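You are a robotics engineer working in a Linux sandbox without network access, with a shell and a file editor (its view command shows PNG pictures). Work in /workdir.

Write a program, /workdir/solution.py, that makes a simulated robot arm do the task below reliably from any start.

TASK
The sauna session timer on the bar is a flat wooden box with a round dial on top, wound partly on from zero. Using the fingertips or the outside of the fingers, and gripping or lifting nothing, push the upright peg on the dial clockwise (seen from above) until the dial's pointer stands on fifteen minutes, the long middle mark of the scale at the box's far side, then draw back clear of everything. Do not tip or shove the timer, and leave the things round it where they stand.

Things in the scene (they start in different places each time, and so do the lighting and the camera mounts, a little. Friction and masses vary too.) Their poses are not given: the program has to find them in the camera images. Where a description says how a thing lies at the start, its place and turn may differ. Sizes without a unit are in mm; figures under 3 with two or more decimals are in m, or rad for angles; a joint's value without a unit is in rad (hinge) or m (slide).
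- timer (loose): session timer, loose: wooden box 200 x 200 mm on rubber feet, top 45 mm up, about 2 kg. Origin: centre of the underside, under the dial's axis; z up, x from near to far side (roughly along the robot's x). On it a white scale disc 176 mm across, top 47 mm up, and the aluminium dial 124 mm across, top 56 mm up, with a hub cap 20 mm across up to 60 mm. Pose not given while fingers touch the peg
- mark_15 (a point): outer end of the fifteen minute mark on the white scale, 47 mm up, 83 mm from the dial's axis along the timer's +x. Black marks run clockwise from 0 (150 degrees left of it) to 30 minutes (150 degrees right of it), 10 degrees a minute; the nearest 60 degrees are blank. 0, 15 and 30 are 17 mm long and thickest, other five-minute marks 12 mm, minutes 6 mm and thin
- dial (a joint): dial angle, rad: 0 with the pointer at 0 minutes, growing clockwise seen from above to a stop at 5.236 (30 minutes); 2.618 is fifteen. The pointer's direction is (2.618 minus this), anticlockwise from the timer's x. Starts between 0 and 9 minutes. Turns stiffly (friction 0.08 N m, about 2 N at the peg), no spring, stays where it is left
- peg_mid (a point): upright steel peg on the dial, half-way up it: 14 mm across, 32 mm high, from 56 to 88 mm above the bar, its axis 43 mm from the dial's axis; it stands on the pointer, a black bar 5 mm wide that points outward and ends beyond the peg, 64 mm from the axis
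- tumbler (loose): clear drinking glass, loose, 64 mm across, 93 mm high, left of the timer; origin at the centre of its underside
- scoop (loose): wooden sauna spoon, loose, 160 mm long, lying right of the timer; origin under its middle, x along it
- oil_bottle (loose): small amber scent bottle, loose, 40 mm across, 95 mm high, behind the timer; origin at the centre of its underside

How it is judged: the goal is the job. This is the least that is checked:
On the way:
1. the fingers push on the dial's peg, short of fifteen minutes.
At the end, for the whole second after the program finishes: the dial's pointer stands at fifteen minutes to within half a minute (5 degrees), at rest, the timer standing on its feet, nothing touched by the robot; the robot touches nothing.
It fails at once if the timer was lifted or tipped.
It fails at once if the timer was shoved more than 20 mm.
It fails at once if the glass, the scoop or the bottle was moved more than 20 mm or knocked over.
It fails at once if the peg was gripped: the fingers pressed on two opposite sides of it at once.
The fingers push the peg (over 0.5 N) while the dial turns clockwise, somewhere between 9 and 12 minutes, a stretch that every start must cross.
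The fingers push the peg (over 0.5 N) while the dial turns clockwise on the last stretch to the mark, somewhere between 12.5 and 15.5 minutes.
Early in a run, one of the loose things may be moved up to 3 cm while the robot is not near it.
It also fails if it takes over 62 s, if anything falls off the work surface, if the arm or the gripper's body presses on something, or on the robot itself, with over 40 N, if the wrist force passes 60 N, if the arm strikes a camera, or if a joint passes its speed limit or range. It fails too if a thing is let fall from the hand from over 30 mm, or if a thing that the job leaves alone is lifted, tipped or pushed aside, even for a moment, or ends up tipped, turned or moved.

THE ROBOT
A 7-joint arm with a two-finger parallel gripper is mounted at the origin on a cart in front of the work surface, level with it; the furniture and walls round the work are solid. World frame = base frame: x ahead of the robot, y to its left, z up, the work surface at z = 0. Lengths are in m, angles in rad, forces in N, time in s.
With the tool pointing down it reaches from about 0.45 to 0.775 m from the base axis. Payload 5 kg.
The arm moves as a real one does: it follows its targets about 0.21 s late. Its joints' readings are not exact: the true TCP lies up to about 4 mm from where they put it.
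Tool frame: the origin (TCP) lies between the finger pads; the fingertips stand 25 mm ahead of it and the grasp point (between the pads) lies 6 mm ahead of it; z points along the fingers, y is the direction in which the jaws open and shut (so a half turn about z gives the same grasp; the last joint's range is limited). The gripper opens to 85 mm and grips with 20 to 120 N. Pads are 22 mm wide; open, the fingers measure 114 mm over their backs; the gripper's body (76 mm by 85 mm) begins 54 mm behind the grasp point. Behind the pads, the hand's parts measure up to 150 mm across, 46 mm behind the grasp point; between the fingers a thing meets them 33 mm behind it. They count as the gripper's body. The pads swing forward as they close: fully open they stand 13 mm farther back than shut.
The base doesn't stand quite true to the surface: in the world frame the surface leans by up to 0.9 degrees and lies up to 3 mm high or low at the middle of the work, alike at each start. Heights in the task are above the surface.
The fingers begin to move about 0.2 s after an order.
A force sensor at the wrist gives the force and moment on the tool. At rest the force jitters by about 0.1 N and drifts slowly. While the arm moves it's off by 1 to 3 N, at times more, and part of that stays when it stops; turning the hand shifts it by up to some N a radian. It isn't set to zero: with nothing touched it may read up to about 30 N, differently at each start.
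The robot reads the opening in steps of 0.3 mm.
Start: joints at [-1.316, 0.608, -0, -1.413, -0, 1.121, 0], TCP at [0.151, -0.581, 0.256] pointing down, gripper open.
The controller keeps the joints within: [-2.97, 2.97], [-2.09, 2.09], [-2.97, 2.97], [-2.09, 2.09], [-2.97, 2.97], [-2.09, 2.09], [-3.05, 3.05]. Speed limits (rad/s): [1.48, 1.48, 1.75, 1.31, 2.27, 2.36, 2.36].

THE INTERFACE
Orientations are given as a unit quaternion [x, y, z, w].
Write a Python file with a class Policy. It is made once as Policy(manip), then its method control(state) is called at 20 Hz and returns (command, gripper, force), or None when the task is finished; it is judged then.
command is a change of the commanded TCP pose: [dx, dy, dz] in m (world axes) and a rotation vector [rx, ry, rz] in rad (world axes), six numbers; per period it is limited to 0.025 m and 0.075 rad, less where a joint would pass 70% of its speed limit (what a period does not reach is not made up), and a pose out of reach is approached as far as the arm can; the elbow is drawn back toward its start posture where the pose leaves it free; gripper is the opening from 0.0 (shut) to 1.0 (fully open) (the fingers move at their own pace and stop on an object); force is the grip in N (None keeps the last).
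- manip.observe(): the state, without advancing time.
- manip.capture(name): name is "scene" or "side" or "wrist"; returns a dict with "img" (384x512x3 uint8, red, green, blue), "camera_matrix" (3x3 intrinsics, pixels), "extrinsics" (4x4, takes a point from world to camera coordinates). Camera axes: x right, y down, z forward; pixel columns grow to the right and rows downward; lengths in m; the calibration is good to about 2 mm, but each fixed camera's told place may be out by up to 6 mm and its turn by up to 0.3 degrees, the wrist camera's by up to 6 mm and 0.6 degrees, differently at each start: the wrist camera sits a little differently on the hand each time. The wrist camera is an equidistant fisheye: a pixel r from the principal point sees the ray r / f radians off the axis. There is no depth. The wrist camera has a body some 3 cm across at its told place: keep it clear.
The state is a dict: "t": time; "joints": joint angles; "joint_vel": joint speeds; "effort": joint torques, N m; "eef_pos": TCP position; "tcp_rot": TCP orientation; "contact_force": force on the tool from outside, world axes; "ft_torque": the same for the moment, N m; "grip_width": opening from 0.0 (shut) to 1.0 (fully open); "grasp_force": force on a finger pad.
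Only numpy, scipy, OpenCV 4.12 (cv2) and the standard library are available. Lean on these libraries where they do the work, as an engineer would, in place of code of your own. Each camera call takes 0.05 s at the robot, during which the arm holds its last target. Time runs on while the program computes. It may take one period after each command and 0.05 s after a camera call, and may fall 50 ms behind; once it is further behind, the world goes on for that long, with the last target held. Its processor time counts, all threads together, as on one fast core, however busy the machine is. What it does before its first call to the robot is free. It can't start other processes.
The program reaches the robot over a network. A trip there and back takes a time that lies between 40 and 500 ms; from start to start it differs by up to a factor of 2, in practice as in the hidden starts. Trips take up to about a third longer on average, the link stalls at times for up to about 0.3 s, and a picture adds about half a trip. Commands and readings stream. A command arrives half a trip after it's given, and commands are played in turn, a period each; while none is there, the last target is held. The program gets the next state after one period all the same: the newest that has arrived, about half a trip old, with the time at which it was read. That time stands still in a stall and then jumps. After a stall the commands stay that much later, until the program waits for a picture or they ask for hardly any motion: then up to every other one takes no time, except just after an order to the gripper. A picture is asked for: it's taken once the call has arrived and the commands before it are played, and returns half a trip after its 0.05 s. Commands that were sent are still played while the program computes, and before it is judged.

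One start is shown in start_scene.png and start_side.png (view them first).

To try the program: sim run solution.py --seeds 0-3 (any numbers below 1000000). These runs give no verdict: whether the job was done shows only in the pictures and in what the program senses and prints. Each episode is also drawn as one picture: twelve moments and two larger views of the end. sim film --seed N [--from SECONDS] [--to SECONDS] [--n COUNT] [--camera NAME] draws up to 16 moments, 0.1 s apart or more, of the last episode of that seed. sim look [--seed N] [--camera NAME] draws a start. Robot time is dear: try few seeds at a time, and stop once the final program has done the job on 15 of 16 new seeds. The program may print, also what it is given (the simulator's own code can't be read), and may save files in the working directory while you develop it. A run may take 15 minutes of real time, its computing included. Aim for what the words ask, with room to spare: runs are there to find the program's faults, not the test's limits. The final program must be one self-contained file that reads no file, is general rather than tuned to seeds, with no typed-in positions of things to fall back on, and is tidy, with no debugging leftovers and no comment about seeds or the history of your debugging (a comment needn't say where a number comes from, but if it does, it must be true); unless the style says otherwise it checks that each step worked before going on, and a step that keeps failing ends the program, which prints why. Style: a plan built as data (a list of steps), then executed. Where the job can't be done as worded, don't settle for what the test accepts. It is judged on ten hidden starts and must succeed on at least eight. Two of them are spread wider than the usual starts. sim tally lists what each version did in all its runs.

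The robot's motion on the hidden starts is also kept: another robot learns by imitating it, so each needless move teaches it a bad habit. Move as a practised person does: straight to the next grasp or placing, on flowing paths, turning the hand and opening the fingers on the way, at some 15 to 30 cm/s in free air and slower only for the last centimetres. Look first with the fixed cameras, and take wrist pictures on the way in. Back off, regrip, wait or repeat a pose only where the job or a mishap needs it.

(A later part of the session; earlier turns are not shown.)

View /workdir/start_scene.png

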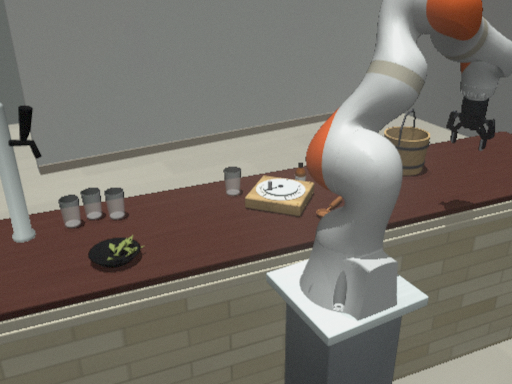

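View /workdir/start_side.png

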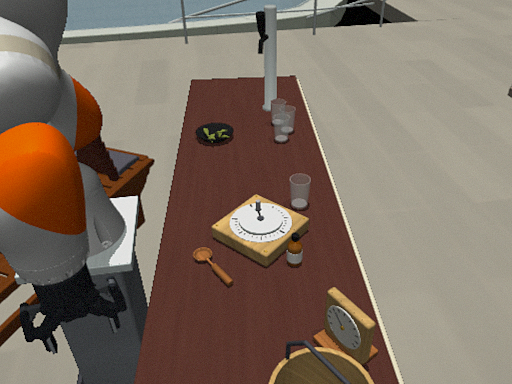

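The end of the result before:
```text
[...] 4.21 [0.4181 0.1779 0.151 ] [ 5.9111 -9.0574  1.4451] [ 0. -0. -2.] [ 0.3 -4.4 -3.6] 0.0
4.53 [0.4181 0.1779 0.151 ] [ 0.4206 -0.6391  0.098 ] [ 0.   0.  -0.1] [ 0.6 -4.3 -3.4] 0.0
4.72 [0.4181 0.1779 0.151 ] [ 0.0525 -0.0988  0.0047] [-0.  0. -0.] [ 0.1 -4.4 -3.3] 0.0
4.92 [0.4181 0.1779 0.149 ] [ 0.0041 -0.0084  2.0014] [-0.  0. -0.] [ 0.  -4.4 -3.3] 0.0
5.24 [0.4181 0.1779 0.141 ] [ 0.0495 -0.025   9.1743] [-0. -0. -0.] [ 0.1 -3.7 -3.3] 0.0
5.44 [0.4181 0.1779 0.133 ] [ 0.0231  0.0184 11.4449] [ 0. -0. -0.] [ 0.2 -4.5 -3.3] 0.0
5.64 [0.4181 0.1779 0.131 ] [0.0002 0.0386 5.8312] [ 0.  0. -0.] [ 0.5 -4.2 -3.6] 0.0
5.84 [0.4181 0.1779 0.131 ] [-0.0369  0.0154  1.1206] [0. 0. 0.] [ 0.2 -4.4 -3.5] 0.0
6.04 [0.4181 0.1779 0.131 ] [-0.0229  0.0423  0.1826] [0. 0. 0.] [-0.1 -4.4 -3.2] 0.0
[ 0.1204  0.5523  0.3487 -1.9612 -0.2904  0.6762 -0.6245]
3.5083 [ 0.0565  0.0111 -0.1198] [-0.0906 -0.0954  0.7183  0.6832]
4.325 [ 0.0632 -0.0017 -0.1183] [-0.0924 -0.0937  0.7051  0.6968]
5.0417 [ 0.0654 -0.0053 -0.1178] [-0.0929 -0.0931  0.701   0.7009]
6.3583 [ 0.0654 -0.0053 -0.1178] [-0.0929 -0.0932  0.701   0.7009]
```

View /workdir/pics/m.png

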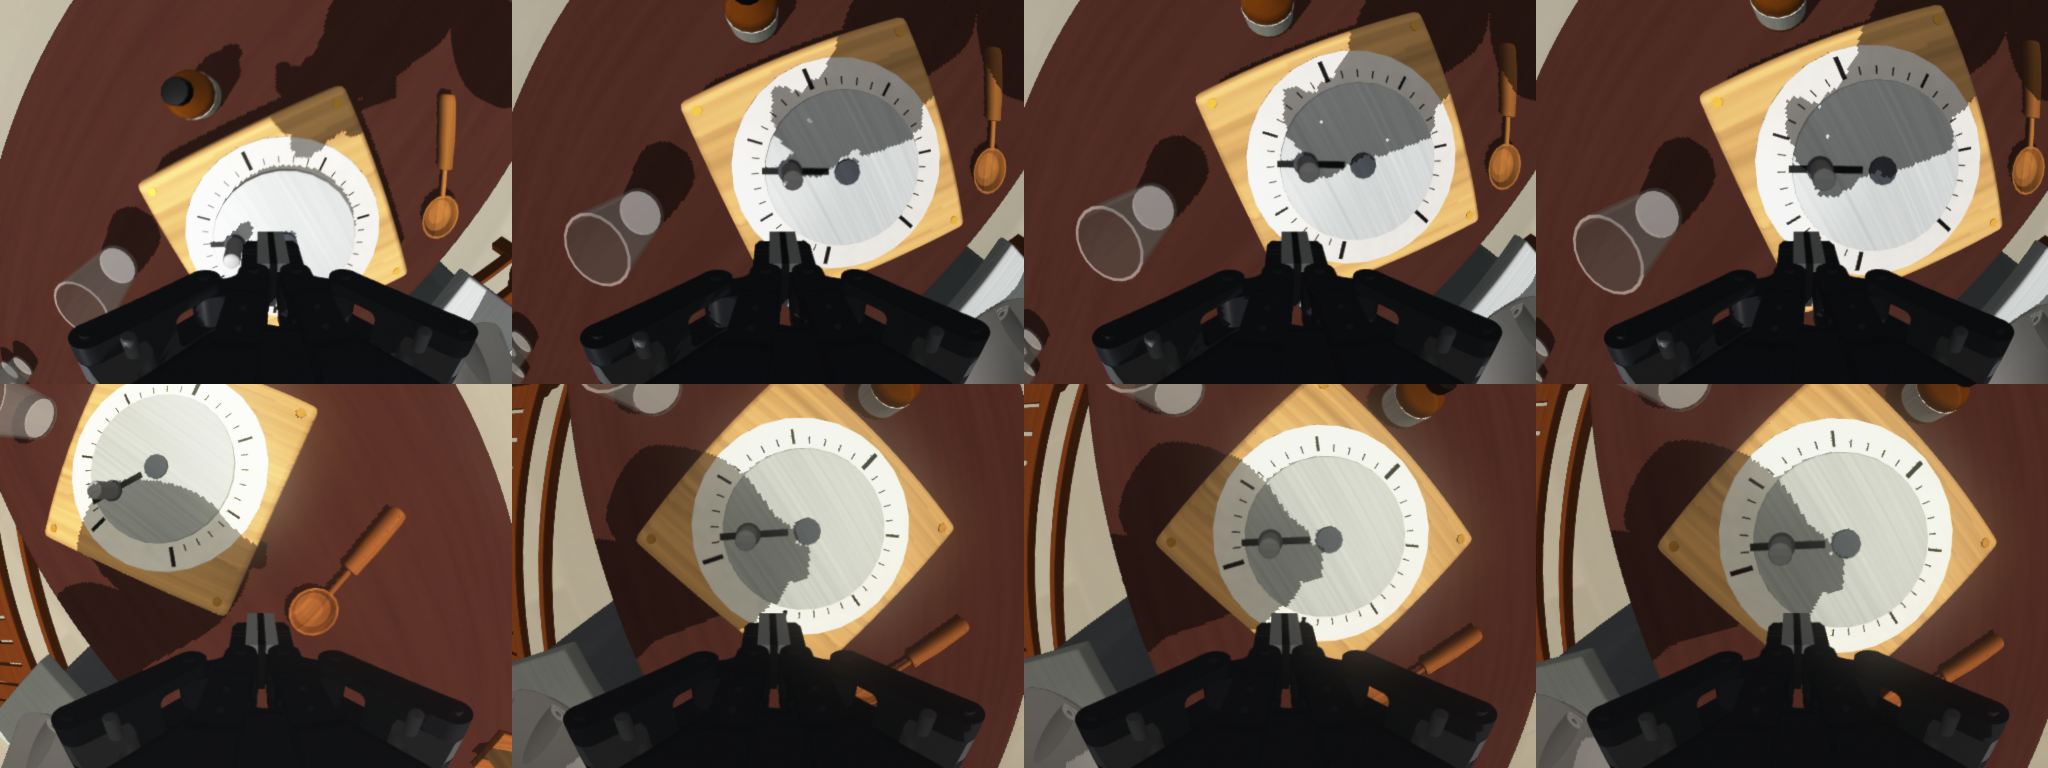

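```bash
cd /workdir; cat > t3.py <<'E'
import pickle,glob,cv2,numpy as np
rows=[]
for f in sorted(glob.glob('data/h_*')):
    log,pics=pickle.load(open(f,'rb'))
    c=pics[-3][1];im=(255*(c['img']/255)**.6).astype(np.uint8)
    a=cv2.resize(im[140:330,170:360,::-1],None,fx=4,fy=4,interpolation=cv2.INTER_CUBIC)
    s=pics[-2][1];E=s['extrinsics'];p=s['camera_matrix']@(E[:3,:3]@pics[-2][2]['eef_pos']+E[:3,3]);u,v=(p[:2]/p[2]).astype(int)
    b=cv2.resize(s['img'][v-55:v+40,u-48:u+47,::-1],None,fx=8,fy=8,interpolation=cv2.INTER_CUBIC)
    rows.append(np.hstack([a,b]))
    from scipy.spatial.transform import Rotation as Rot
    st=pics[-3][2];R=Rot.from_quat(st['tcp_rot']);E=c['extrinsics'];K=c['camera_matrix']
    for q in([.011,0,.025],[.011,.007,.025],[.011,-.007,.025],[.011,0,.006],[.011,0,-.0125]):
        p=E[:3,:3]@(st['eef_pos']+R.apply(q))+E[:3,3];r=np.hypot(*p[:2]);print(q,K[:2,2]+K[0,0]*np.arctan2(r,p[2])*p[:2]/r)
    np.set_printoptions(linewidth=250);print(c['img'][226:246,238:290,1][:, ::2])
cv2.imwrite('pics/m.png',np.vstack(rows))
E
python t3.py
```

View /workdir/pics/m.png

```text
[0.011, 0, 0.025] [265.66653544 219.48477711]
[0.011, 0.007, 0.025] [279.26256724 219.43080344]
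[0.011, -0.007, 0.025] [252.02753093 219.49729234]
[0.011, 0, 0.006] [267.0264325  234.35528569]
[0.011, 0, -0.0125] [268.71523531 253.02235607]
[[227 245 245 245 245 245 245 245 245 245 245 245 245 245 245 245 245 244 243 243 225 228 228 229 228 228]
 [202 245 245 245 245 245 245 245 245 245 245 245 245 245 245 245 245 230 229 244 239 227 228 228 228 228]
 [187 242 245 245 245 245 245 245 245 245 245 245 245 245 245 245 242 158 215 244 243 235 228 228 228 229]
 [188 229 245 245 245 245 245 245 245 245 245 245 245 245 245 244 220 131 240 243 243 241 230 227 228 228]
 [188 207 245 245 245 245 245 245 245 245 242 242 242 241 241 232  97 187 237 238 237 236 231 227 228 227]
 [187 195 243 245 245 245 245 245 245 240 175 170 169 169 165 128  47 133 162 163 161 160 179 230 227 227]
 [187 187 230 245 245 245 245 245 245 237  89  75  75  75  68  33  17  40  71  73  73  72  98 235 225 227]
 [185 184 195 245 245 245 245 245 245 236  73  59  57  58  51  13  10  13  54  58  57  58  79 234 225 225]
 [184 184 191 241 245 245 245 245 245 236  73  58  58  58  53  13  10  12  48  58  58  58  69 221 234 226]
 [183 183 186 226 245 245 245 245 245 236  73  58  58  58  54  16  11  11  42  58  57  59  66 213 241 234]
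 [183 185 185 198 241 245 245 245 245 236  74  58  58  58  57  15  10  10  42  57  59  57  61 181 240 240]
 [185 186 187 187 224 245 245 245 245 236  73  58  58  58  57  15   9  11  42  58  59  57  58 105 239 240]
 [186 186 186 184 195 240 245 245 245 236  73  58  58  58  57  15   9  10  38  57  58  57  58 106 239 240]
 [186 184 183 182 182 213 238 244 244 234  73  58  58  57  57  18  10   9  36  58  58  58  58 131 237 237]
 [184 182 181 179 164 134 182 225 227 211  68  58  58  58  56  21   9   9  34  57  58  58  58 110 196 194]
 [181 180 179 174 109  38  54  75  77  71  57  58  58  58  57  24  10  11  29  57  58  57  57  64  62  60]
 [180 179 178 155  42  12  12  12  11  19  57  58  58  58  57  27  10   8  27  57  58  58  57  56  18  12]
 [178 178 173 102  14  11  12  12  12  20  56  58  58  58  56  27  10  10  23  56  57  58  58  56  21  12]
 [177 177 165  35  11  12  12  11  13  20  56  58  57  58  56  27   9  10  21  56  58  57  58  57  27  12]
 [176 177 151  12  13  11  12  12  12  20  56  57  58  58  57  31  10  10  19  56  58  58  57  58  32  12]]
[0.011, 0, 0.025] [265.68245957 219.4572008 ]
[0.011, 0.007, 0.025] [279.27823223 219.40360522]
[0.011, -0.007, 0.025] [252.04363765 219.46937698]
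[0.011, 0, 0.006] [267.04444869 234.32414155]
[0.011, 0, -0.0125] [268.73586904 252.9869058 ]
[[138 138 139 139 140 140 139 113 103 100 100 105 105 105 104 105 105 101 107 190 204 199 198 201 201 204]
 [138 138 138 139 141 140 140 134 111 100  99 103 105 105 105 106 105 102 102 160 207 200 198 200 201 202]
 [138 138 138 139 140 134 135 134 122  97  93  96  99 102 102 101 103 100 117 159 207 202 198 199 201 201]
 [138 138 138 140 132  79  76  77  76  66  38  38  40  71  74  74  75  81 180 194 206 205 199 198 200 201]
 [139 138 138 139 130  70  69  69  69  63  25  23  26  66  70  71  71  74 149 197 204 208 200 198 200 201]
 [140 138 140 139 130  70  69  68  69  63  24  24  25  60  71  71  72  73 146 198 201 207 201 197 199 201]
 [139 138 139 140 130  70  69  68  69  63  24  23  24  59  71  71  71  74 159 198 200 206 203 198 198 200]
 [140 139 140 139 129  70  68  69  68  63  24  22  24  58  70  71  71  73 151 200 198 204 206 199 197 200]
 [140 140 140 139 128  70  69  69  69  63  24  23  24  52  71  71  71  71 145 202 198 201 206 200 197 198]
 [140 140 140 139 128  68  69  69  69  65  25  22  23  51  70  71  71  71 140 203 197 199 205 202 197 197]
 [140 139 140 139 127  68  69  68  69  64  25  21  23  52  70  70  71  71 123 202 196 196 200 204 198 197]
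 [131 131 132 126 118  68  69  68  68  66  25  21  23  50  69  70  70  71 102 180 177 173 176 197 200 196]
 [ 91  92  92  73  79  68  69  68  69  64  24  22  22  46  70  71  70  71  78 101 100  97  99 159 199 196]
 [ 32  32  32  28  44  68  68  68  69  64  24  21  21  45  70  70  70  70  66  40  39  40  41  86 184 197]
 [ 18  18  19  19  38  68  68  68  68  64  23  20  21  45  70  70  70  70  67  31  29  30  31  40 133 188]
 [ 17  18  19  19  41  68  67  68  68  64  24  20  21  43  70  70  70  71  69  33  29  30  30  32  62 157]
 [ 17  19  18  18  45  68  68  68  69  64  24  21  20  42  69  69  70  71  70  37  28  30  30  31  35 114]
 [ 17  19  18  18  45  68  68  68  69  64  23  19  20  41  69  70  70  70  69  39  29  29  30  32  32  88]
 [ 18  18  19  18  48  68  68  68  68  64  24  20  20  39  69  70  71  70  70  40  28  29  30  30  32  64]
 [ 17  18  18  18  53  68  67  67  68  64  22  19  20  36  68  69  70  70  69  44  28  28  30  31  31  49]]
```

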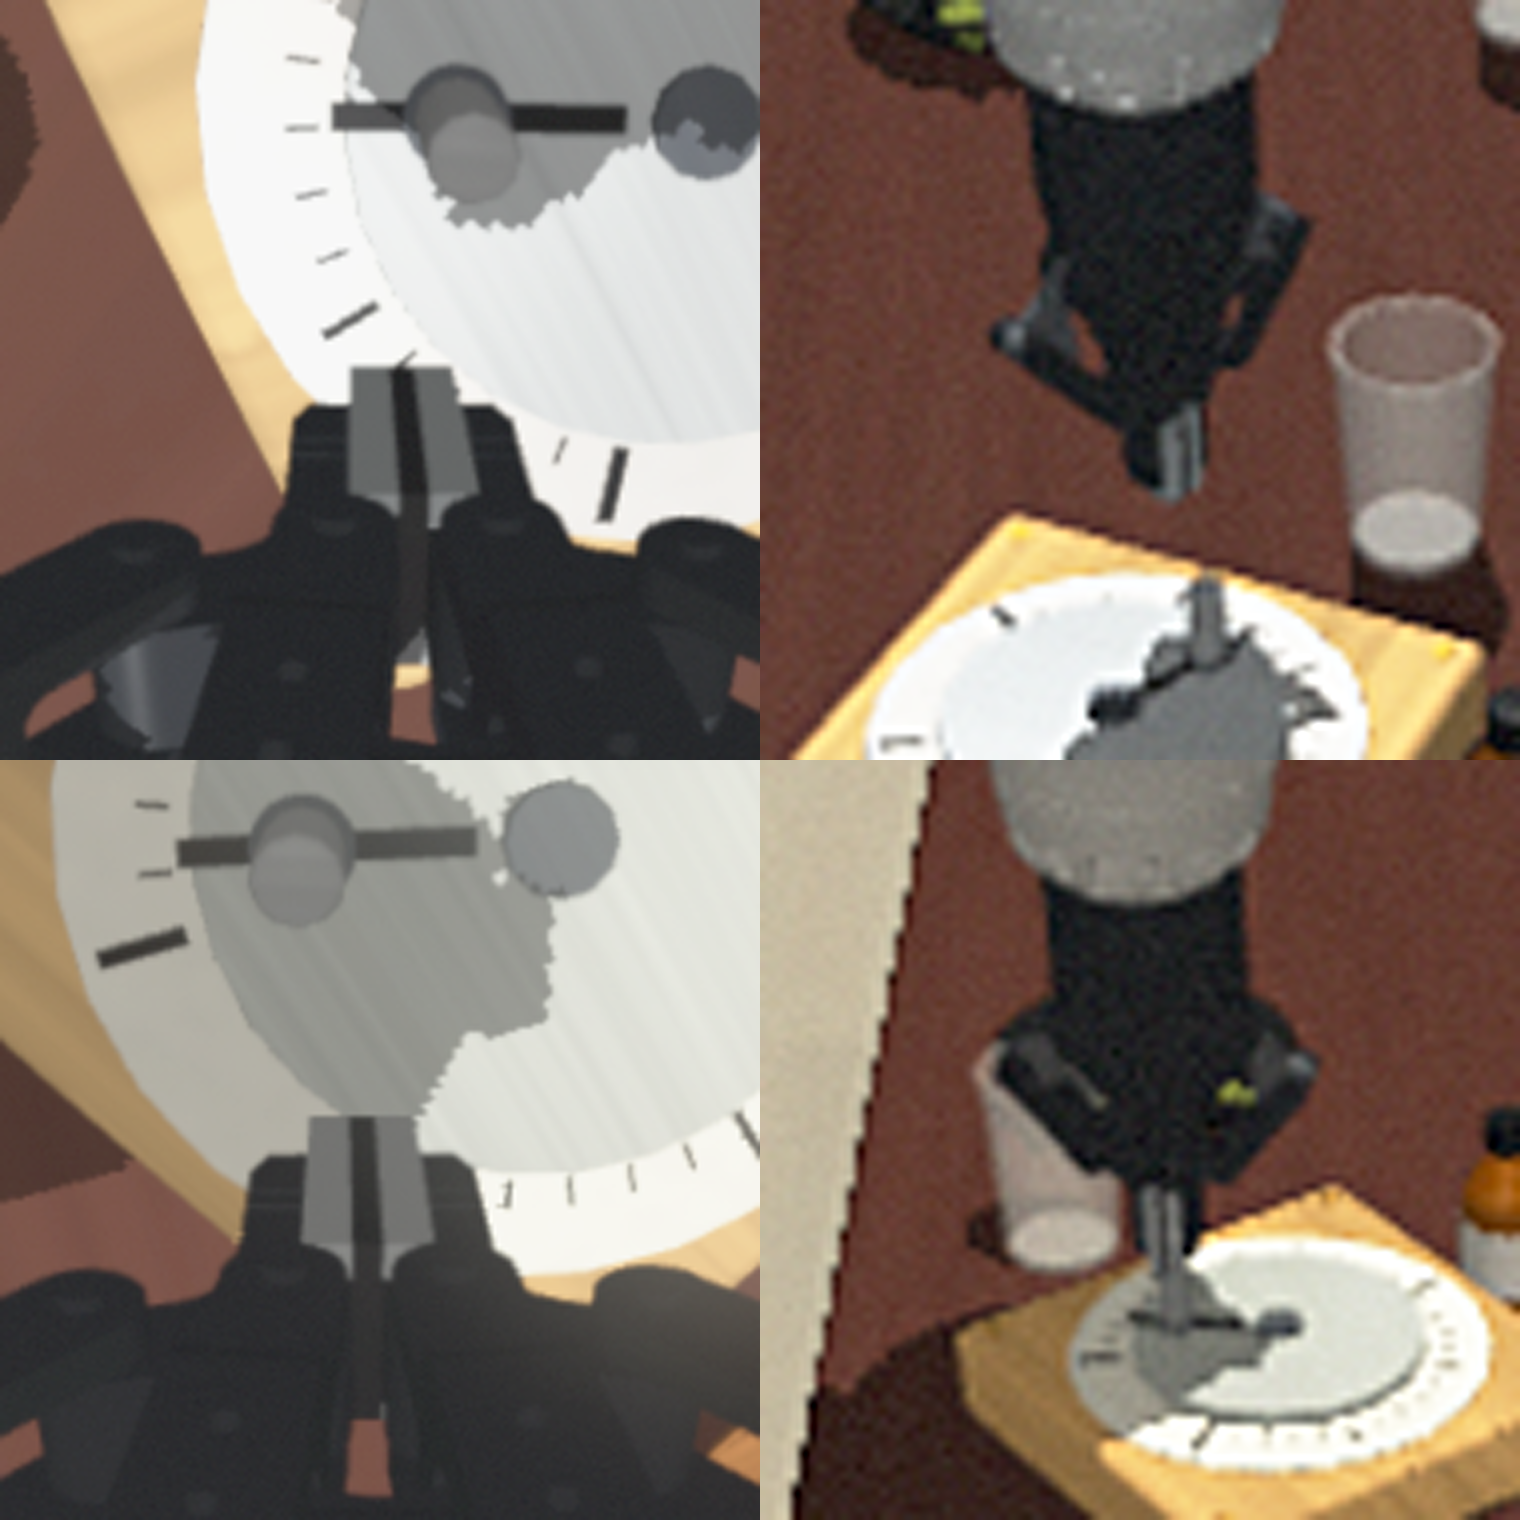

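```bash
cd /workdir; cat > solution.py <<'E'
"""Set the sauna timer to fifteen minutes by pushing its peg with the shut fingertips.

The side camera finds the timer; the wrist camera reads scale and pointer. The hand
comes down behind the peg and follows it round, turning with the dial, so that the
flat side of the fingertips stays square to the push and the camera sees the peg.

Angles are world angles, anticlockwise from x. A waypoint is (x, y, z, heading): the
place of the touch point, on the tool's axis, and the direction of the tool's x.
"""
from dataclasses import dataclass, field

import cv2
import numpy as np
from scipy.ndimage import gaussian_filter1d, grey_closing
from scipy.optimize import least_squares
from scipy.spatial.transform import Rotation

# The timer; heights are above the bar.
SCALE_RADIUS, SCALE_Z = 0.088, 0.047
POINTER_Z = 0.057
PEG_ORBIT, PEG_RADIUS, PEG_TOP = 0.043, 0.007, 0.088
MINUTE = np.radians(10)

# The hand and the arm.
PERIOD = 0.05
TIP_AHEAD, TOUCH_AHEAD = 0.025, 0.016     # fingertips and touch point, ahead of the TCP
PAD_HALF_WIDTH = 0.011
WRIST_BEHIND = 0.29                       # wrist centre behind the touch point
UPRIGHT_REACH = (0.44, 0.75)              # outside these radii the hand leans
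MAX_TWIST = 2.6                           # heading against the arm's bearing
GRIP_FORCE = 20.0

# The motion; heights are those of the touch point.
PUSH_Z, CLEAR_Z, HOVER_Z, AWAY_Z = 0.079, 0.107, 0.142, 0.185
ENTRY_GAP = 0.012                         # fingers to peg while coming down
FREE_SPEED, NEAR_SPEED, PUSH_SPEED, LAST_SPEED = 0.30, 0.09, 0.05, 0.03
MAX_TURN_RATE, ACCELERATION = 1.25, 0.6
BUMP_FORCE = 10.0
TOLERANCE = 0.25 * MINUTE
MAX_TRIES, TIME_LIMIT = 3, 52.0


class StepFailed(Exception):
    """A step did not have the effect it should."""


# ---------------------------------------------------------------- geometry

def wrap(angle, about=0.0):
    return (angle - about + np.pi) % (2 * np.pi) - np.pi + about


def direction(angle):
    return np.stack([np.cos(angle), np.sin(angle), np.zeros_like(angle)], axis=-1)


def bearing(point):
    return np.arctan2(point[..., 1], point[..., 0])


def transform(matrix, points):
    return points @ matrix[:3, :3].T + matrix[:3, 3]


def smoothstep(u):
    u = np.clip(u, 0, 1)
    return u * u * (3 - 2 * u)


def bezier(a, b, c, d):
    u = np.linspace(0, 1, 150)[:, None]
    return (1 - u) ** 3 * a + 3 * u * (1 - u) ** 2 * b + 3 * u * u * (1 - u) * c + u ** 3 * d


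def tool_pose(waypoint):
    """TCP position and rotation. The hand leans where upright would be out of reach."""
    radius = np.hypot(*waypoint[:2])
    lean = np.arcsin((np.clip(radius, *UPRIGHT_REACH) - radius) / WRIST_BEHIND)
    rotation = (Rotation.from_rotvec(lean * direction(bearing(waypoint) + np.pi / 2))
                * Rotation.from_euler("xz", [np.pi, waypoint[3]]))
    return waypoint[:3] - rotation.apply([0, 0, TOUCH_AHEAD]), rotation


def waypoint_of(position, rotation):
    point = position + rotation.apply([0, 0, TOUCH_AHEAD])
    return np.r_[point, wrap(bearing(rotation.apply([1, 0, 0])), bearing(point))]


def timed(path, top_speed, first_speed, last_speed):
    """Resample a dense path, a waypoint a period, within the speed and acceleration limits."""
    steps = np.diff(path, axis=0)
    turns = np.abs(steps[:, 3]) + 1e-9
    lengths = np.hypot(np.linalg.norm(steps[:, :3], axis=1), 0.01 * turns)
    caps = MAX_TURN_RATE * lengths / turns
    caps = np.minimum(top_speed, np.minimum(np.r_[first_speed, caps], np.r_[caps, last_speed]))
    s = np.r_[0, np.cumsum(lengths)]
    speed = np.sqrt((caps ** 2 + 2 * ACCELERATION * np.abs(s[:, None] - s)).min(axis=1))
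    t = np.r_[0, np.cumsum(2 * lengths / (speed[:-1] + speed[1:]))]
    ticks = np.linspace(0, t[-1], int(np.ceil(t[-1] / PERIOD)) + 1)[1:]
    return np.column_stack([np.interp(ticks, t, column) for column in path.T])


# ---------------------------------------------------------------- vision

@dataclass
class Timer:
    centre: np.ndarray      # middle of the white scale
    pointer: float          # direction of the pointer
    mark: float = None      # direction of the fifteen minute mark

    @property
    def to_go(self):
        """The clockwise turn that is left."""
        return self.pointer - self.mark

    @property
    def minutes(self):
        return 15 - self.to_go / MINUTE


class View:
    """A picture and its calibration."""

    def __init__(self, manip, name):
        shot = manip.capture(name)
        self.image = shot["img"].astype(np.float32)
        self.focal = np.diag(shot["camera_matrix"])[:2]
        self.principal = np.array(shot["camera_matrix"])[:2, 2]
        self.from_world = np.array(shot["extrinsics"], float)
        self.fisheye = name == "wrist"

    @property
    def origin(self):
        return np.linalg.inv(self.from_world)[:3, 3]

    def sample(self, points):
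        """The colours seen at a two-dimensional array of world points."""
        p = transform(self.from_world, points)
        off_axis = np.hypot(p[..., :1], p[..., 1:2]) + 1e-12
        gain = np.arctan2(off_axis, p[..., 2:]) / off_axis if self.fisheye else 1 / p[..., 2:]
        pixels = p[..., :2] * gain * self.focal + self.principal
        return cv2.remap(self.image, pixels.astype(np.float32), None, cv2.INTER_LINEAR)

    def polar(self, centre, angles, radii):
        """Colours on level circles about centre, indexed [angle, radius]."""
        return self.sample(centre + direction(angles)[:, None] * radii[:, None])


def find_scale(view):
    """Search the bar for a white disc framed by wood; returns its rough centre."""
    cell = 0.004
    x, y = np.meshgrid(np.arange(0.25, 0.9, cell), np.arange(-0.55, 0.65, cell))
    points = np.dstack([x, y, np.full_like(x, SCALE_Z)])
    colours = view.sample(points)
    warm = colours[..., 0] - colours[..., 2]
    white = colours[..., 2] - warm
    radius = np.hypot(*np.mgrid[-25:26, -25:26]) * cell
    disc, frame = radius < SCALE_RADIUS - 0.003, np.abs(radius - 0.095) < 0.005

    def mean(image, mask):
        return cv2.filter2D(image, -1, (mask / mask.sum()).astype(np.float32))

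    inside = mean(white, disc)
    score = np.minimum(inside, 2 * mean(warm, frame)) + inside - mean(white, frame)
    return points.reshape(-1, 3)[score.argmax()]


def fit_rim(view, centre):
    """Fit the scale's rim, where white gives way to wood. Only a close view tells its height."""
    angles = np.radians(np.arange(0, 360, 3.0))
    radii = np.arange(0.03, 0.145, 0.0005)
    origin = view.origin
    height_weight = 0.01 if view.fisheye else 100.0
    for _ in range(2):
        colours = view.polar(centre, angles, radii)
        red, blue = colours[..., 0], colours[..., 2]
        warmth = (red - blue) / (red + blue + 20)
        wood = warmth > np.median(warmth[:, :20]) + 0.13
        edge = wood.argmax(axis=1)
        inner = blue[np.arange(len(angles)), np.maximum(edge - 8, 0)]
        found = (edge > 8) & (inner > 0.25 * np.percentile(blue, 90))
        if found.sum() < 45:
            raise StepFailed("the rim of the scale is not in sight")
        rays = centre + direction(angles[found]) * radii[edge[found], None] - origin

        def misfit(c):
            rim = origin + rays * (c[2] - origin[2]) / rays[:, 2:]
            return np.r_[np.linalg.norm(rim - c, axis=1) - SCALE_RADIUS,
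                         height_weight * (c[2] - SCALE_Z)]

        centre = least_squares(misfit, centre, loss="soft_l1", f_scale=0.001, x_scale=0.01,
                               ftol=1e-4, gtol=None).x
    on_rim = np.abs(misfit(centre)[:-1]) < (0.002 if view.fisheye else 0.005)
    if on_rim.sum() < 45 or abs(centre[2] - SCALE_Z) > 0.025:
        raise StepFailed("what is in sight is not the timer's scale")
    return centre


def ink(colours, width):
    """How dark, 0 to 1, lines under width rows thick are against their ground, lit or shaded."""
    grey = colours.mean(axis=-1) + 10
    return 1 - grey / grey_closing(grey, size=(width, 1), mode="wrap")


def find_mark(view, centre):
    """Direction of the fifteen minute mark, by matching the whole pattern of marks."""
    per_minute = 40
    angles = np.arange(36 * per_minute) * MINUTE / per_minute
    score = np.zeros(len(angles))
    for radius, every in ((0.0685, 15), (0.074, 5), (0.080, 1)):
        band = ink(view.polar(centre, angles, radius + np.linspace(-0.0015, 0.0015, 4)), 21)
        band = gaussian_filter1d(band.mean(axis=1), 3, mode="wrap")
        for minute in range(-15, 16, every):
            score += np.roll(band, -minute * per_minute)
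    best = score.argmax()
    rival = score[np.abs(wrap(angles - angles[best])) > MINUTE / 2].max()
    if score[best] < 3 or score[best] < 1.05 * rival:
        raise StepFailed("the marks of the scale cannot be read")
    return wrap(angles[best])


def find_pointer(view, centre):
    """Direction of the pointer, from the black bar on either side of the peg."""
    hub = centre + [0, 0, POINTER_Z - SCALE_Z]
    angles = np.radians(np.arange(0, 360, 1.0))
    if not view.fisheye:
        return angles[view.polar(hub, angles, np.linspace(0.014, 0.058, 20)).mean((1, 2)).argmin()]
    radii = np.r_[np.linspace(0.016, 0.030, 8), np.linspace(0.055, 0.061, 8)]
    darkness = ink(view.polar(hub, angles, radii), 31).mean(axis=1)
    rough = angles[gaussian_filter1d(darkness, 2, mode="wrap").argmax()]
    across = np.linspace(-0.008, 0.008, 65)
    strip = hub + across[:, None, None] * direction(rough + np.pi / 2) + radii[:, None] * direction(rough)
    bar = gaussian_filter1d(ink(view.sample(strip), 33), 5, axis=0)
    if np.median(bar.max(axis=0)) < 0.3:
        raise StepFailed("the pointer cannot be made out")
    core = np.maximum(bar - 0.7 * bar.max(axis=0), 0) + 1e-9
    middle = across @ core / core.sum(axis=0)
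    line = least_squares(lambda k: k[0] * radii + k[1] - middle, [0, 0], loss="soft_l1",
                         f_scale=0.0002, gtol=None)
    return rough + np.arctan(line.x[0])


def find_fingertips(view, tool):
    """Where the shut fingertips appear, less where they should, as a shift in the tool frame."""
    cell = 0.00025
    y, x = np.meshgrid(np.arange(-0.016, 0.016, cell), np.arange(-0.018, 0.014, cell))
    points = np.dstack([x + PAD_HALF_WIDTH, y, np.full_like(x, TIP_AHEAD)])
    grey = cv2.blur(view.sample(transform(tool, points)).mean(axis=-1), (7, 1))
    # The pads show as two equal greys with a dark seam between; the tips are where that ends.
    left, right = np.roll(grey, 16, axis=1), np.roll(grey, -16, axis=1)
    seam = (np.minimum(left, right) - grey - np.abs(left - right)) / (left + right + 10)
    seam[:, :20] = seam[:, -20:] = 0
    runs = cv2.blur(np.clip(seam, 0, None), (5, 41))
    row, column = np.unravel_index(runs.argmax(), runs.shape)
    if runs[row, column] < 0.08:
        raise StepFailed("the shut fingertips are not in sight")
    ended = seam[row:, column - 3:column + 4].max(axis=1) < 0.5 * runs[row, column]
    if not ended.any():
        raise StepFailed("the fingertips' ends cannot be made out")
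    return np.array([x[row + ended.argmax(), column], y[row, column], 0.0])


# ---------------------------------------------------------------- the plan

@dataclass(frozen=True)
class Step:
    action: str             # a method of Policy; it raises StepFailed if it did not work
    retry_from: str         # the action to go back to in that case
    arguments: dict = field(default_factory=dict)


PLAN = [
    Step("find_timer", retry_from="find_timer"),
    Step("swing_over_peg", retry_from="swing_over_peg"),
    Step("read_from_above", retry_from="find_timer"),
    Step("push_round", retry_from="swing_over_peg", arguments={"short_by": 1.5 * MINUTE}),
    Step("push_onto_mark", retry_from="swing_over_peg"),
    Step("draw_back", retry_from="swing_over_peg"),
]


class Policy:
    def __init__(self, manip):
        self.manip = manip
        self.state = None
        self.position = self.rotation = self.waypoint = None    # as last commanded
        self.speed = 0.0
        self.force_zero = None
        self.camera_from_tool = None
        self.camera_error = None                                # in the tool frame
        self.timer = None
        self.sense = 1                      # 1 pushes clockwise; -1 takes back an overshoot
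        self.standoff = PAD_HALF_WIDTH + PEG_RADIUS             # touch point to the peg's axis
        self.pushed_to = None               # the pointer direction last commanded
        self.commands = self.execute(PLAN)

    def control(self, state):
        self.state = state
        return next(self.commands, None)

    def execute(self, plan):
        self.take_pose_from_state()
        actions = [step.action for step in plan]
        failures = dict.fromkeys(actions, 0)
        index = 0
        while index < len(plan):
            step = plan[index]
            try:
                yield from getattr(self, step.action)(**step.arguments) or ()
                index += 1
            except StepFailed as reason:
                print(f"{step.action}: {reason}")
                failures[step.action] += 1
                yield from self.get_clear()
                if failures[step.action] >= MAX_TRIES or self.state["t"] > TIME_LIMIT - 10:
                    print(f"Giving up: {step.action} keeps failing ({reason}).")
                    return
                index = actions.index(step.retry_from)
        print(f"The timer stands at {self.timer.minutes:.2f} minutes.")

    # ------------------------------------------------------------ steps

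    def find_timer(self):
        """At rest: note where the camera sits on the hand, and find the timer from the side."""
        if self.camera_from_tool is None:
            tool = np.eye(4)
            tool[:3, :3], tool[:3, 3] = self.rotation.as_matrix(), self.position
            self.camera_from_tool = View(self.manip, "wrist").from_world @ tool
        view = View(self.manip, "side")
        centre = fit_rim(view, find_scale(view))
        self.timer = Timer(centre, wrap(find_pointer(view, centre), about=10.5 * MINUTE))

    def swing_over_peg(self):
        """Swing round the base to above the place behind the peg, shutting the fingers."""
        goal = self.stance(self.timer.pointer, ENTRY_GAP, HOVER_Z)
        start, end = (np.r_[np.hypot(*w[:2]), bearing(w), w[2:]] for w in (self.waypoint, goal))
        leave = start + (end - start) * [0.8, 0.3, 0.0, 0.35]
        arrive = end + [0, 0, min(0.06, 0.2 * np.linalg.norm(goal[:2] - self.waypoint[:2])), 0]
        radius, angle, z, heading = bezier(start, leave, arrive, end).T
        path = np.column_stack([radius * np.cos(angle), radius * np.sin(angle), z, heading])
        yield from self.follow(path, FREE_SPEED, NEAR_SPEED)

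    def read_from_above(self):
        """Read the timer closely, and choose which way the peg has to go."""
        self.read_timer()
        if self.timer.to_go > 16 * MINUTE or abs(self.timer.mark) > np.radians(100):
            raise StepFailed("the scale reads as no setting of this timer")
        self.sense = 1 if self.timer.to_go > 0 else -1

    def push_round(self, short_by):
        """Curve down behind the peg, push it most of the way, and see that it came along."""
        start = self.timer.pointer
        left = abs(self.timer.to_go)
        if left < TOLERANCE:
            self.pushed_to = None
            return
        u = np.linspace(0, 1, 40)
        down = self.stance(np.full_like(u, start), ENTRY_GAP, HOVER_Z + (CLEAR_Z - HOVER_Z) * u)
        down += np.outer(1 - smoothstep(u), self.waypoint - down[0])
        curve = self.stance(np.full_like(u, start), ENTRY_GAP * np.cos(u * np.pi / 2),
                            CLEAR_Z + (PUSH_Z - CLEAR_Z) * np.sin(u * np.pi / 2))
        self.pushed_to = self.timer.mark + self.sense * min(short_by, left / 2)
        arc = self.stance(np.linspace(start, self.pushed_to, 80))
        path = np.vstack([down, curve[1:], arc[1:]])
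        speeds = np.interp(path[:, 2] - arc[0, 2], [0.005, 0.04], [PUSH_SPEED, NEAR_SPEED])
        yield from self.follow(path, speeds, PUSH_SPEED, guarded=True)

        hand = self.read_timer()
        peg = self.timer.centre + PEG_ORBIT * direction(self.timer.pointer)
        standoff = (peg - hand[:3]) @ direction(hand[3])
        aside = (peg - hand[:3]) @ direction(hand[3] + np.pi / 2)
        if standoff < self.standoff - 0.008 or abs(aside) > 0.008:
            raise StepFailed(f"the fingers lost the peg at {self.timer.minutes:.1f} minutes")
        if abs(self.timer.pointer - start) > TOLERANCE:
            self.standoff = standoff

    def push_onto_mark(self):
        """Push the rest, with the fingers' distance from the peg as just seen."""
        if self.pushed_to is None:
            return
        arc = self.stance(np.linspace(self.pushed_to, self.timer.mark, 40))
        arc[:, 2] = self.waypoint[2]
        arc += np.outer(np.linspace(1, 0, len(arc)), self.waypoint - arc[0])
        yield from self.follow(arc, LAST_SPEED, 0.0, guarded=True)
        yield from self.hold(4)

    def draw_back(self):
        """Leave the peg backwards and upwards, and check where the pointer stands."""
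        yield from self.rise()
        self.read_timer()
        self.sense = 1 if self.timer.to_go > 0 else -1
        if abs(self.timer.to_go) > TOLERANCE:
            raise StepFailed(f"the pointer stands at {self.timer.minutes:.1f} minutes")

    # ------------------------------------------------------------ looking

    def read_timer(self):
        """Update the timer from a wrist picture; returns the hand's waypoint at that moment."""
        view = View(self.manip, "wrist")
        tool = np.linalg.inv(view.from_world) @ self.camera_from_tool
        if self.camera_error is None:
            self.camera_error = find_fingertips(view, tool)
        view.from_world[:3, 3] += self.camera_from_tool[:3, :3] @ self.camera_error
        centre = fit_rim(view, self.timer.centre)
        mark = find_mark(view, centre)
        self.timer = Timer(centre, wrap(find_pointer(view, centre), about=mark), mark)
        return waypoint_of(tool[:3, 3], Rotation.from_matrix(tool[:3, :3]))

    # ------------------------------------------------------------ moving

    def stance(self, pointer, gap=0.0, height=PUSH_Z):
        """Waypoints with the fingers gap behind the peg, for given pointer directions."""
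        peg = self.timer.centre + PEG_ORBIT * direction(pointer)
        heading = np.clip(pointer - self.sense * np.pi / 2,
                          bearing(peg) - MAX_TWIST, bearing(peg) + MAX_TWIST)
        point = peg - np.asarray(self.standoff + gap)[..., None] * direction(heading)
        # The camera's height for the scale and the stated one are about equally uncertain.
        point[..., 2] = height + (self.timer.centre[2] - SCALE_Z) / 2
        return np.concatenate([point, heading[..., None]], axis=-1)

    def follow(self, path, top_speed, last_speed, guarded=False):
        """Run along a path; if guarded, a sudden force fails the step."""
        for waypoint in timed(path, top_speed, self.speed, last_speed):
            force = np.asarray(self.state["contact_force"]) - self.force_zero
            self.force_zero += 0.05 * force
            if guarded and np.linalg.norm(force) > BUMP_FORCE:
                raise StepFailed("the hand bumped into something")
            position, rotation = tool_pose(waypoint)
            command = np.r_[position - self.position, (rotation * self.rotation.inv()).as_rotvec()]
            self.position, self.rotation, self.waypoint = position, rotation, waypoint
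            yield command, 0.0, GRIP_FORCE
        self.speed = last_speed

    def hold(self, periods):
        self.speed = 0.0
        for _ in range(periods):
            yield np.zeros(6), 0.0, GRIP_FORCE

    def rise(self):
        start = self.waypoint
        if start[2] < AWAY_Z - 0.01:
            back = -np.r_[direction(start[3]), 0]
            up = np.array([0, 0, AWAY_Z - start[2], 0])
            path = bezier(start, start + 0.012 * back + 0.05 * up,
                          start + 0.015 * back + 0.5 * up, start + 0.02 * back + up)
            self.speed = 0.0
            yield from self.follow(path, FREE_SPEED, 0.0)

    def get_clear(self):
        """After a failure: rise, come to rest, and start afresh from the measured pose."""
        yield from self.rise()
        yield from self.hold(10)
        for _ in range(30):
            if np.abs(self.state["joint_vel"]).max() < 0.01:
                break
            yield from self.hold(1)
        self.take_pose_from_state()

    def take_pose_from_state(self):
        self.position = np.array(self.state["eef_pos"], float)
        self.rotation = Rotation.from_quat(self.state["tcp_rot"])
        self.waypoint = waypoint_of(self.position, self.rotation)
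        self.force_zero = np.array(self.state["contact_force"], float)
E
cat > t4.py <<'E'
import pickle,glob,time
from solution import *
np.set_printoptions(precision=4,suppress=True,linewidth=170)
class M:
    def __init__(s,c):s.c=c
    def capture(s,n):return s.c
def T(st):
    t=np.eye(4);t[:3,:3]=Rotation.from_quat(st['tcp_rot']).as_matrix();t[:3,3]=st['eef_pos'];return t
for f in sorted(glob.glob('data/p*')):
    d=pickle.load(open(f,'rb'));t=time.process_time();v=View(M(d['side']),'side');c=fit_rim(v,find_scale(v));print(c,np.degrees(find_pointer(v,c)),time.process_time()-t)
cft=d['wrist']['extrinsics']@T(d['st'])
for f in sorted(glob.glob('data/h_*')):
    log,pics=pickle.load(open(f,'rb'));v=View(M(pics[0][1]),'side');c0=fit_rim(v,find_scale(v));print(c0)
    for n,c,s in pics:
        if n!='wrist':continue
        t=time.process_time();v=View(M(c),n);tool=np.linalg.inv(v.from_world)@cft
        try:
            e=find_fingertips(v,tool);v.from_world[:3,3]+=cft[:3,:3]@e
            C=fit_rim(v,c0+[.03,.02,0]);print(e,C,np.degrees([find_mark(v,C),find_pointer(v,C)]),time.process_time()-t)
        except StepFailed as x: print(x)
E
OMP_NUM_THREADS=1 OPENBLAS_NUM_THREADS=1 python t4.py
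```

```text
[ 0.4412 -0.2113  0.047 ] 137.0 0.149530465
[0.4673 0.1947 0.047 ] 164.0 0.117613105
[ 0.4302 -0.0951  0.047 ] 33.0 0.11360491400000017
[ 0.517  -0.1849  0.047 ] 12.000000000000002 0.11213075799999972
[ 0.4301 -0.095   0.047 ]
the marks of the scale cannot be read
[-0.007   0.0033  0.    ] [ 0.4248 -0.1032  0.0455] [-34.      32.6743] 0.05390631700000004
[-0.007   0.0033  0.    ] [ 0.4249 -0.1033  0.0456] [-34.      32.4953] 0.057382081000000085
[-0.0057  0.0033  0.    ] [ 0.4243 -0.1023  0.0457] [-34.      32.2886] 0.05198524099999968
[0.4673 0.1948 0.047 ]
[-0.005  -0.0022  0.    ] [0.4602 0.2055 0.0444] [ 29.     165.7408] 0.054494824999999913
[-0.0055 -0.0027  0.    ] [0.4613 0.2049 0.0438] [ 29.25   165.1703] 0.053555628000000244
[-0.0055 -0.0027  0.    ] [0.4613 0.2051 0.0439] [ 29.25   165.2221] 0.05845781999999966
the marks of the scale cannot be read
```

```bash
cd /workdir; cat >> t4.py <<'E'
import cProfile,pstats
angles=np.radians(np.arange(0,360,.25))
pol=v.polar(C,angles,np.arange(.06,.09,.00025))
cv2.imwrite('pics/m.png',np.vstack([pol.transpose(1,0,2)[...,::-1],np.repeat(ink(pol,21).T[...,None]*255,3,2)]))
def f():
    for i in range(20):
        v=View(M(pics[-4][1]),'wrist');tool=np.linalg.inv(v.from_world)@cft;find_fingertips(v,tool);C=fit_rim(v,c0);find_mark(v,C),find_pointer(v,C)
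cProfile.run('f()','/tmp/p');pstats.Stats('/tmp/p').sort_stats('cumtime').print_stats(14)
E
OMP_NUM_THREADS=1 OPENBLAS_NUM_THREADS=1 python t4.py | tail -22
```

View /workdir/pics/m.png

```text
         225504 function calls (224344 primitive calls) in 1.563 seconds

   Ordered by: cumulative time
   List reduced from 301 to 14 due to restriction <14>

   ncalls  tottime  percall  cumtime  percall filename:lineno(function)
        1    0.000    0.000    1.563    1.563 {built-in method builtins.exec}
        1    0.000    0.000    1.563    1.563 <string>:1(<module>)
        1    0.005    0.005    1.563    1.563 /workdir/t4.py:25(f)
       20    0.024    0.001    0.772    0.039 /workdir/solution.py:168(fit_rim)
      120    0.084    0.001    0.446    0.004 /workdir/solution.py:144(polar)
      160    0.196    0.001    0.416    0.003 /workdir/solution.py:136(sample)
       20    0.005    0.000    0.336    0.017 /workdir/solution.py:222(find_pointer)
       20    0.011    0.001    0.262    0.013 /workdir/solution.py:205(find_mark)


[ WARN:0@2.036] global loadsave.cpp:1063 imwrite_ Unsupported depth image for selected encoder is fallbacked to CV_8U.
```

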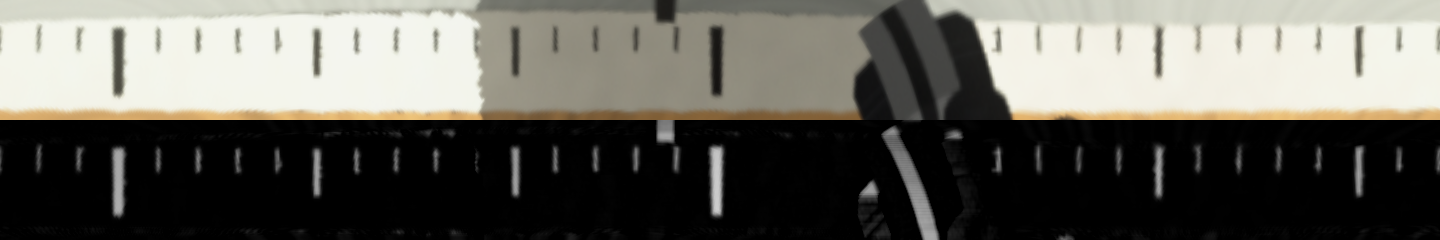

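```bash
cd /workdir; python - <<'E'
s=open('solution.py').read()
s=s.replace("((0.0685, 15), (0.074, 5), (0.080, 1))","((0.069, 1), (0.075, 5), (0.0805, 15))")
s=s.replace("""        for minute in range(-15, 16, every):
            score += np.roll(band, -minute * per_minute)
""","""        for minute in range(-18, 18):
            marked = abs(minute) <= 15 and minute % every == 0
            score += (1.0 if marked else -0.5) * np.roll(band, -minute * per_minute)
""")
s=s.replace("radius + np.linspace(-0.0015, 0.0015, 4)","radius + np.linspace(-0.001, 0.001, 3)")
s=s.replace("""        p = transform(self.from_world, points)
""","""        p = cv2.transform(points.astype(np.float32), self.from_world[:3])
""")
s=s.replace("""        pixels = p[..., :2] * gain * self.focal + self.principal
        return cv2.remap(self.image, pixels.astype(np.float32), None, cv2.INTER_LINEAR)""","""        pixels = cv2.transform(p[..., :2] * gain, self.intrinsics[:2])
        return cv2.remap(self.image, pixels, None, cv2.INTER_LINEAR)""")
s=s.replace("""        self.focal = np.diag(shot["camera_matrix"])[:2]
        self.principal = np.array(shot["camera_matrix"])[:2, 2]
""","""        self.intrinsics = np.array(shot["camera_matrix"], float)
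""")
s=s.replace("""def transform(matrix, points):
    return points @ matrix[:3, :3].T + matrix[:3, 3]


""","").replace("transform(tool, points)","cv2.transform(points, tool[:3])")
open('solution.py','w').write(s)
E
sed -i '/^import cProfile/,$d' t4.py; sed 's/    if score\[best\] < 3/    print("score",score[best],rival)\n&/' solution.py > soldbg.py; sed -i 's/from solution/from soldbg/' t4.py; OMP_NUM_THREADS=1 OPENBLAS_NUM_THREADS=1 python t4.py
cat > hook.py <<'E'


import pickle
_Base=Policy
class _M:
    def __init__(s,m): s.m=m;s.pics=[]
    def capture(s,n):
        c=s.m.capture(n);s.pics.append((n,c));return c
class Policy(_Base):
    def __init__(s,m): super().__init__(_M(m));s.log=[];s.tag=None
    def read_timer(s):
        h=super().read_timer();T=s.timer
        peg=T.centre+PEG_ORBIT*direction(T.pointer)
        print(f"t={s.state['t']:.2f} C={(T.centre*1e3).round(1)} mark={np.degrees(T.mark):.1f} min={T.minutes:.2f} standoff={(peg-h[:3])@direction(h[3])*1e3:.1f} aside={(peg-h[:3])@direction(h[3]+np.pi/2)*1e3:.1f} z={h[2]*1e3:.0f} cam={(s.camera_error*1e3).round(1)[:2]}")
        return h
    def find_timer(s):
        super().find_timer();print('side',(s.timer.centre*1e3).round(1),round(np.degrees(s.timer.pointer)))
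        s.tag=s.tag or f'{s.timer.centre[0]*1e3:.0f}_{s.timer.centre[1]*1e3:.0f}'
    def control(s,st):
        c=super().control(st);s.log.append((st,s.waypoint.copy(),s.position.copy()))
        if c is None:
            q=np.array([l[0]['joints'] for l in s.log]);print('maxq',np.abs(q).max(0).round(2),s.tag)
            pickle.dump((s.log,s.manip.pics),open(f'data/r_{s.tag}.pkl','wb'))
        return c
E
```

```text
[ 0.4412 -0.2113  0.047 ] 137.0 0.10485327499999997
[0.4673 0.1947 0.047 ] 164.0 0.09524509999999986
[ 0.4302 -0.0951  0.047 ] 33.0 0.10390848599999991
[ 0.517  -0.1849  0.047 ] 12.000000000000002 0.09970867099999992
[ 0.4301 -0.095   0.047 ]
score 7.689001324793981 6.364831971095601
[-0.0067  0.0033  0.    ] [ 0.4248 -0.1019  0.0456] [-34.      29.4999] 0.056091693000000165
score 15.022654734588068 9.67708454733575
[-0.007   0.0033  0.    ] [ 0.4248 -0.1032  0.0455] [-34.      32.6743] 0.04832277900000004
score 15.035421829064603 9.598744390544994
[-0.007   0.0033  0.    ] [ 0.4249 -0.1033  0.0456] [-34.      32.4953] 0.045943499000000054
score 15.003668081335277 9.459789071304172
[-0.0057  0.0033  0.    ] [ 0.4243 -0.1023  0.0457] [-34.      32.2886] 0.051785729000000114
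[0.4673 0.1948 0.047 ]
score 11.920671864830686 7.525252146556843
[-0.005  -0.0022  0.    ] [0.4602 0.2055 0.0444] [ 29.     165.7407] 0.05567201899999996
score 11.784231150071264 9.138183338436193
[-0.0055 -0.0027  0.    ] [0.4613 0.2049 0.0438] [ 29.25   165.1703] 0.04571404200000018
score 11.476010167657023 9.311191691506338
[-0.0055 -0.0027  0.    ] [0.4613 0.2051 0.0439] [ 29.25   165.2221] 0.050031655000000175
score 11.1306547316171 9.421581017199927
[-0.005  -0.0025  0.    ] [0.461  0.2047 0.0439] [ 29.25   165.2429] 0.051140986000000055
```

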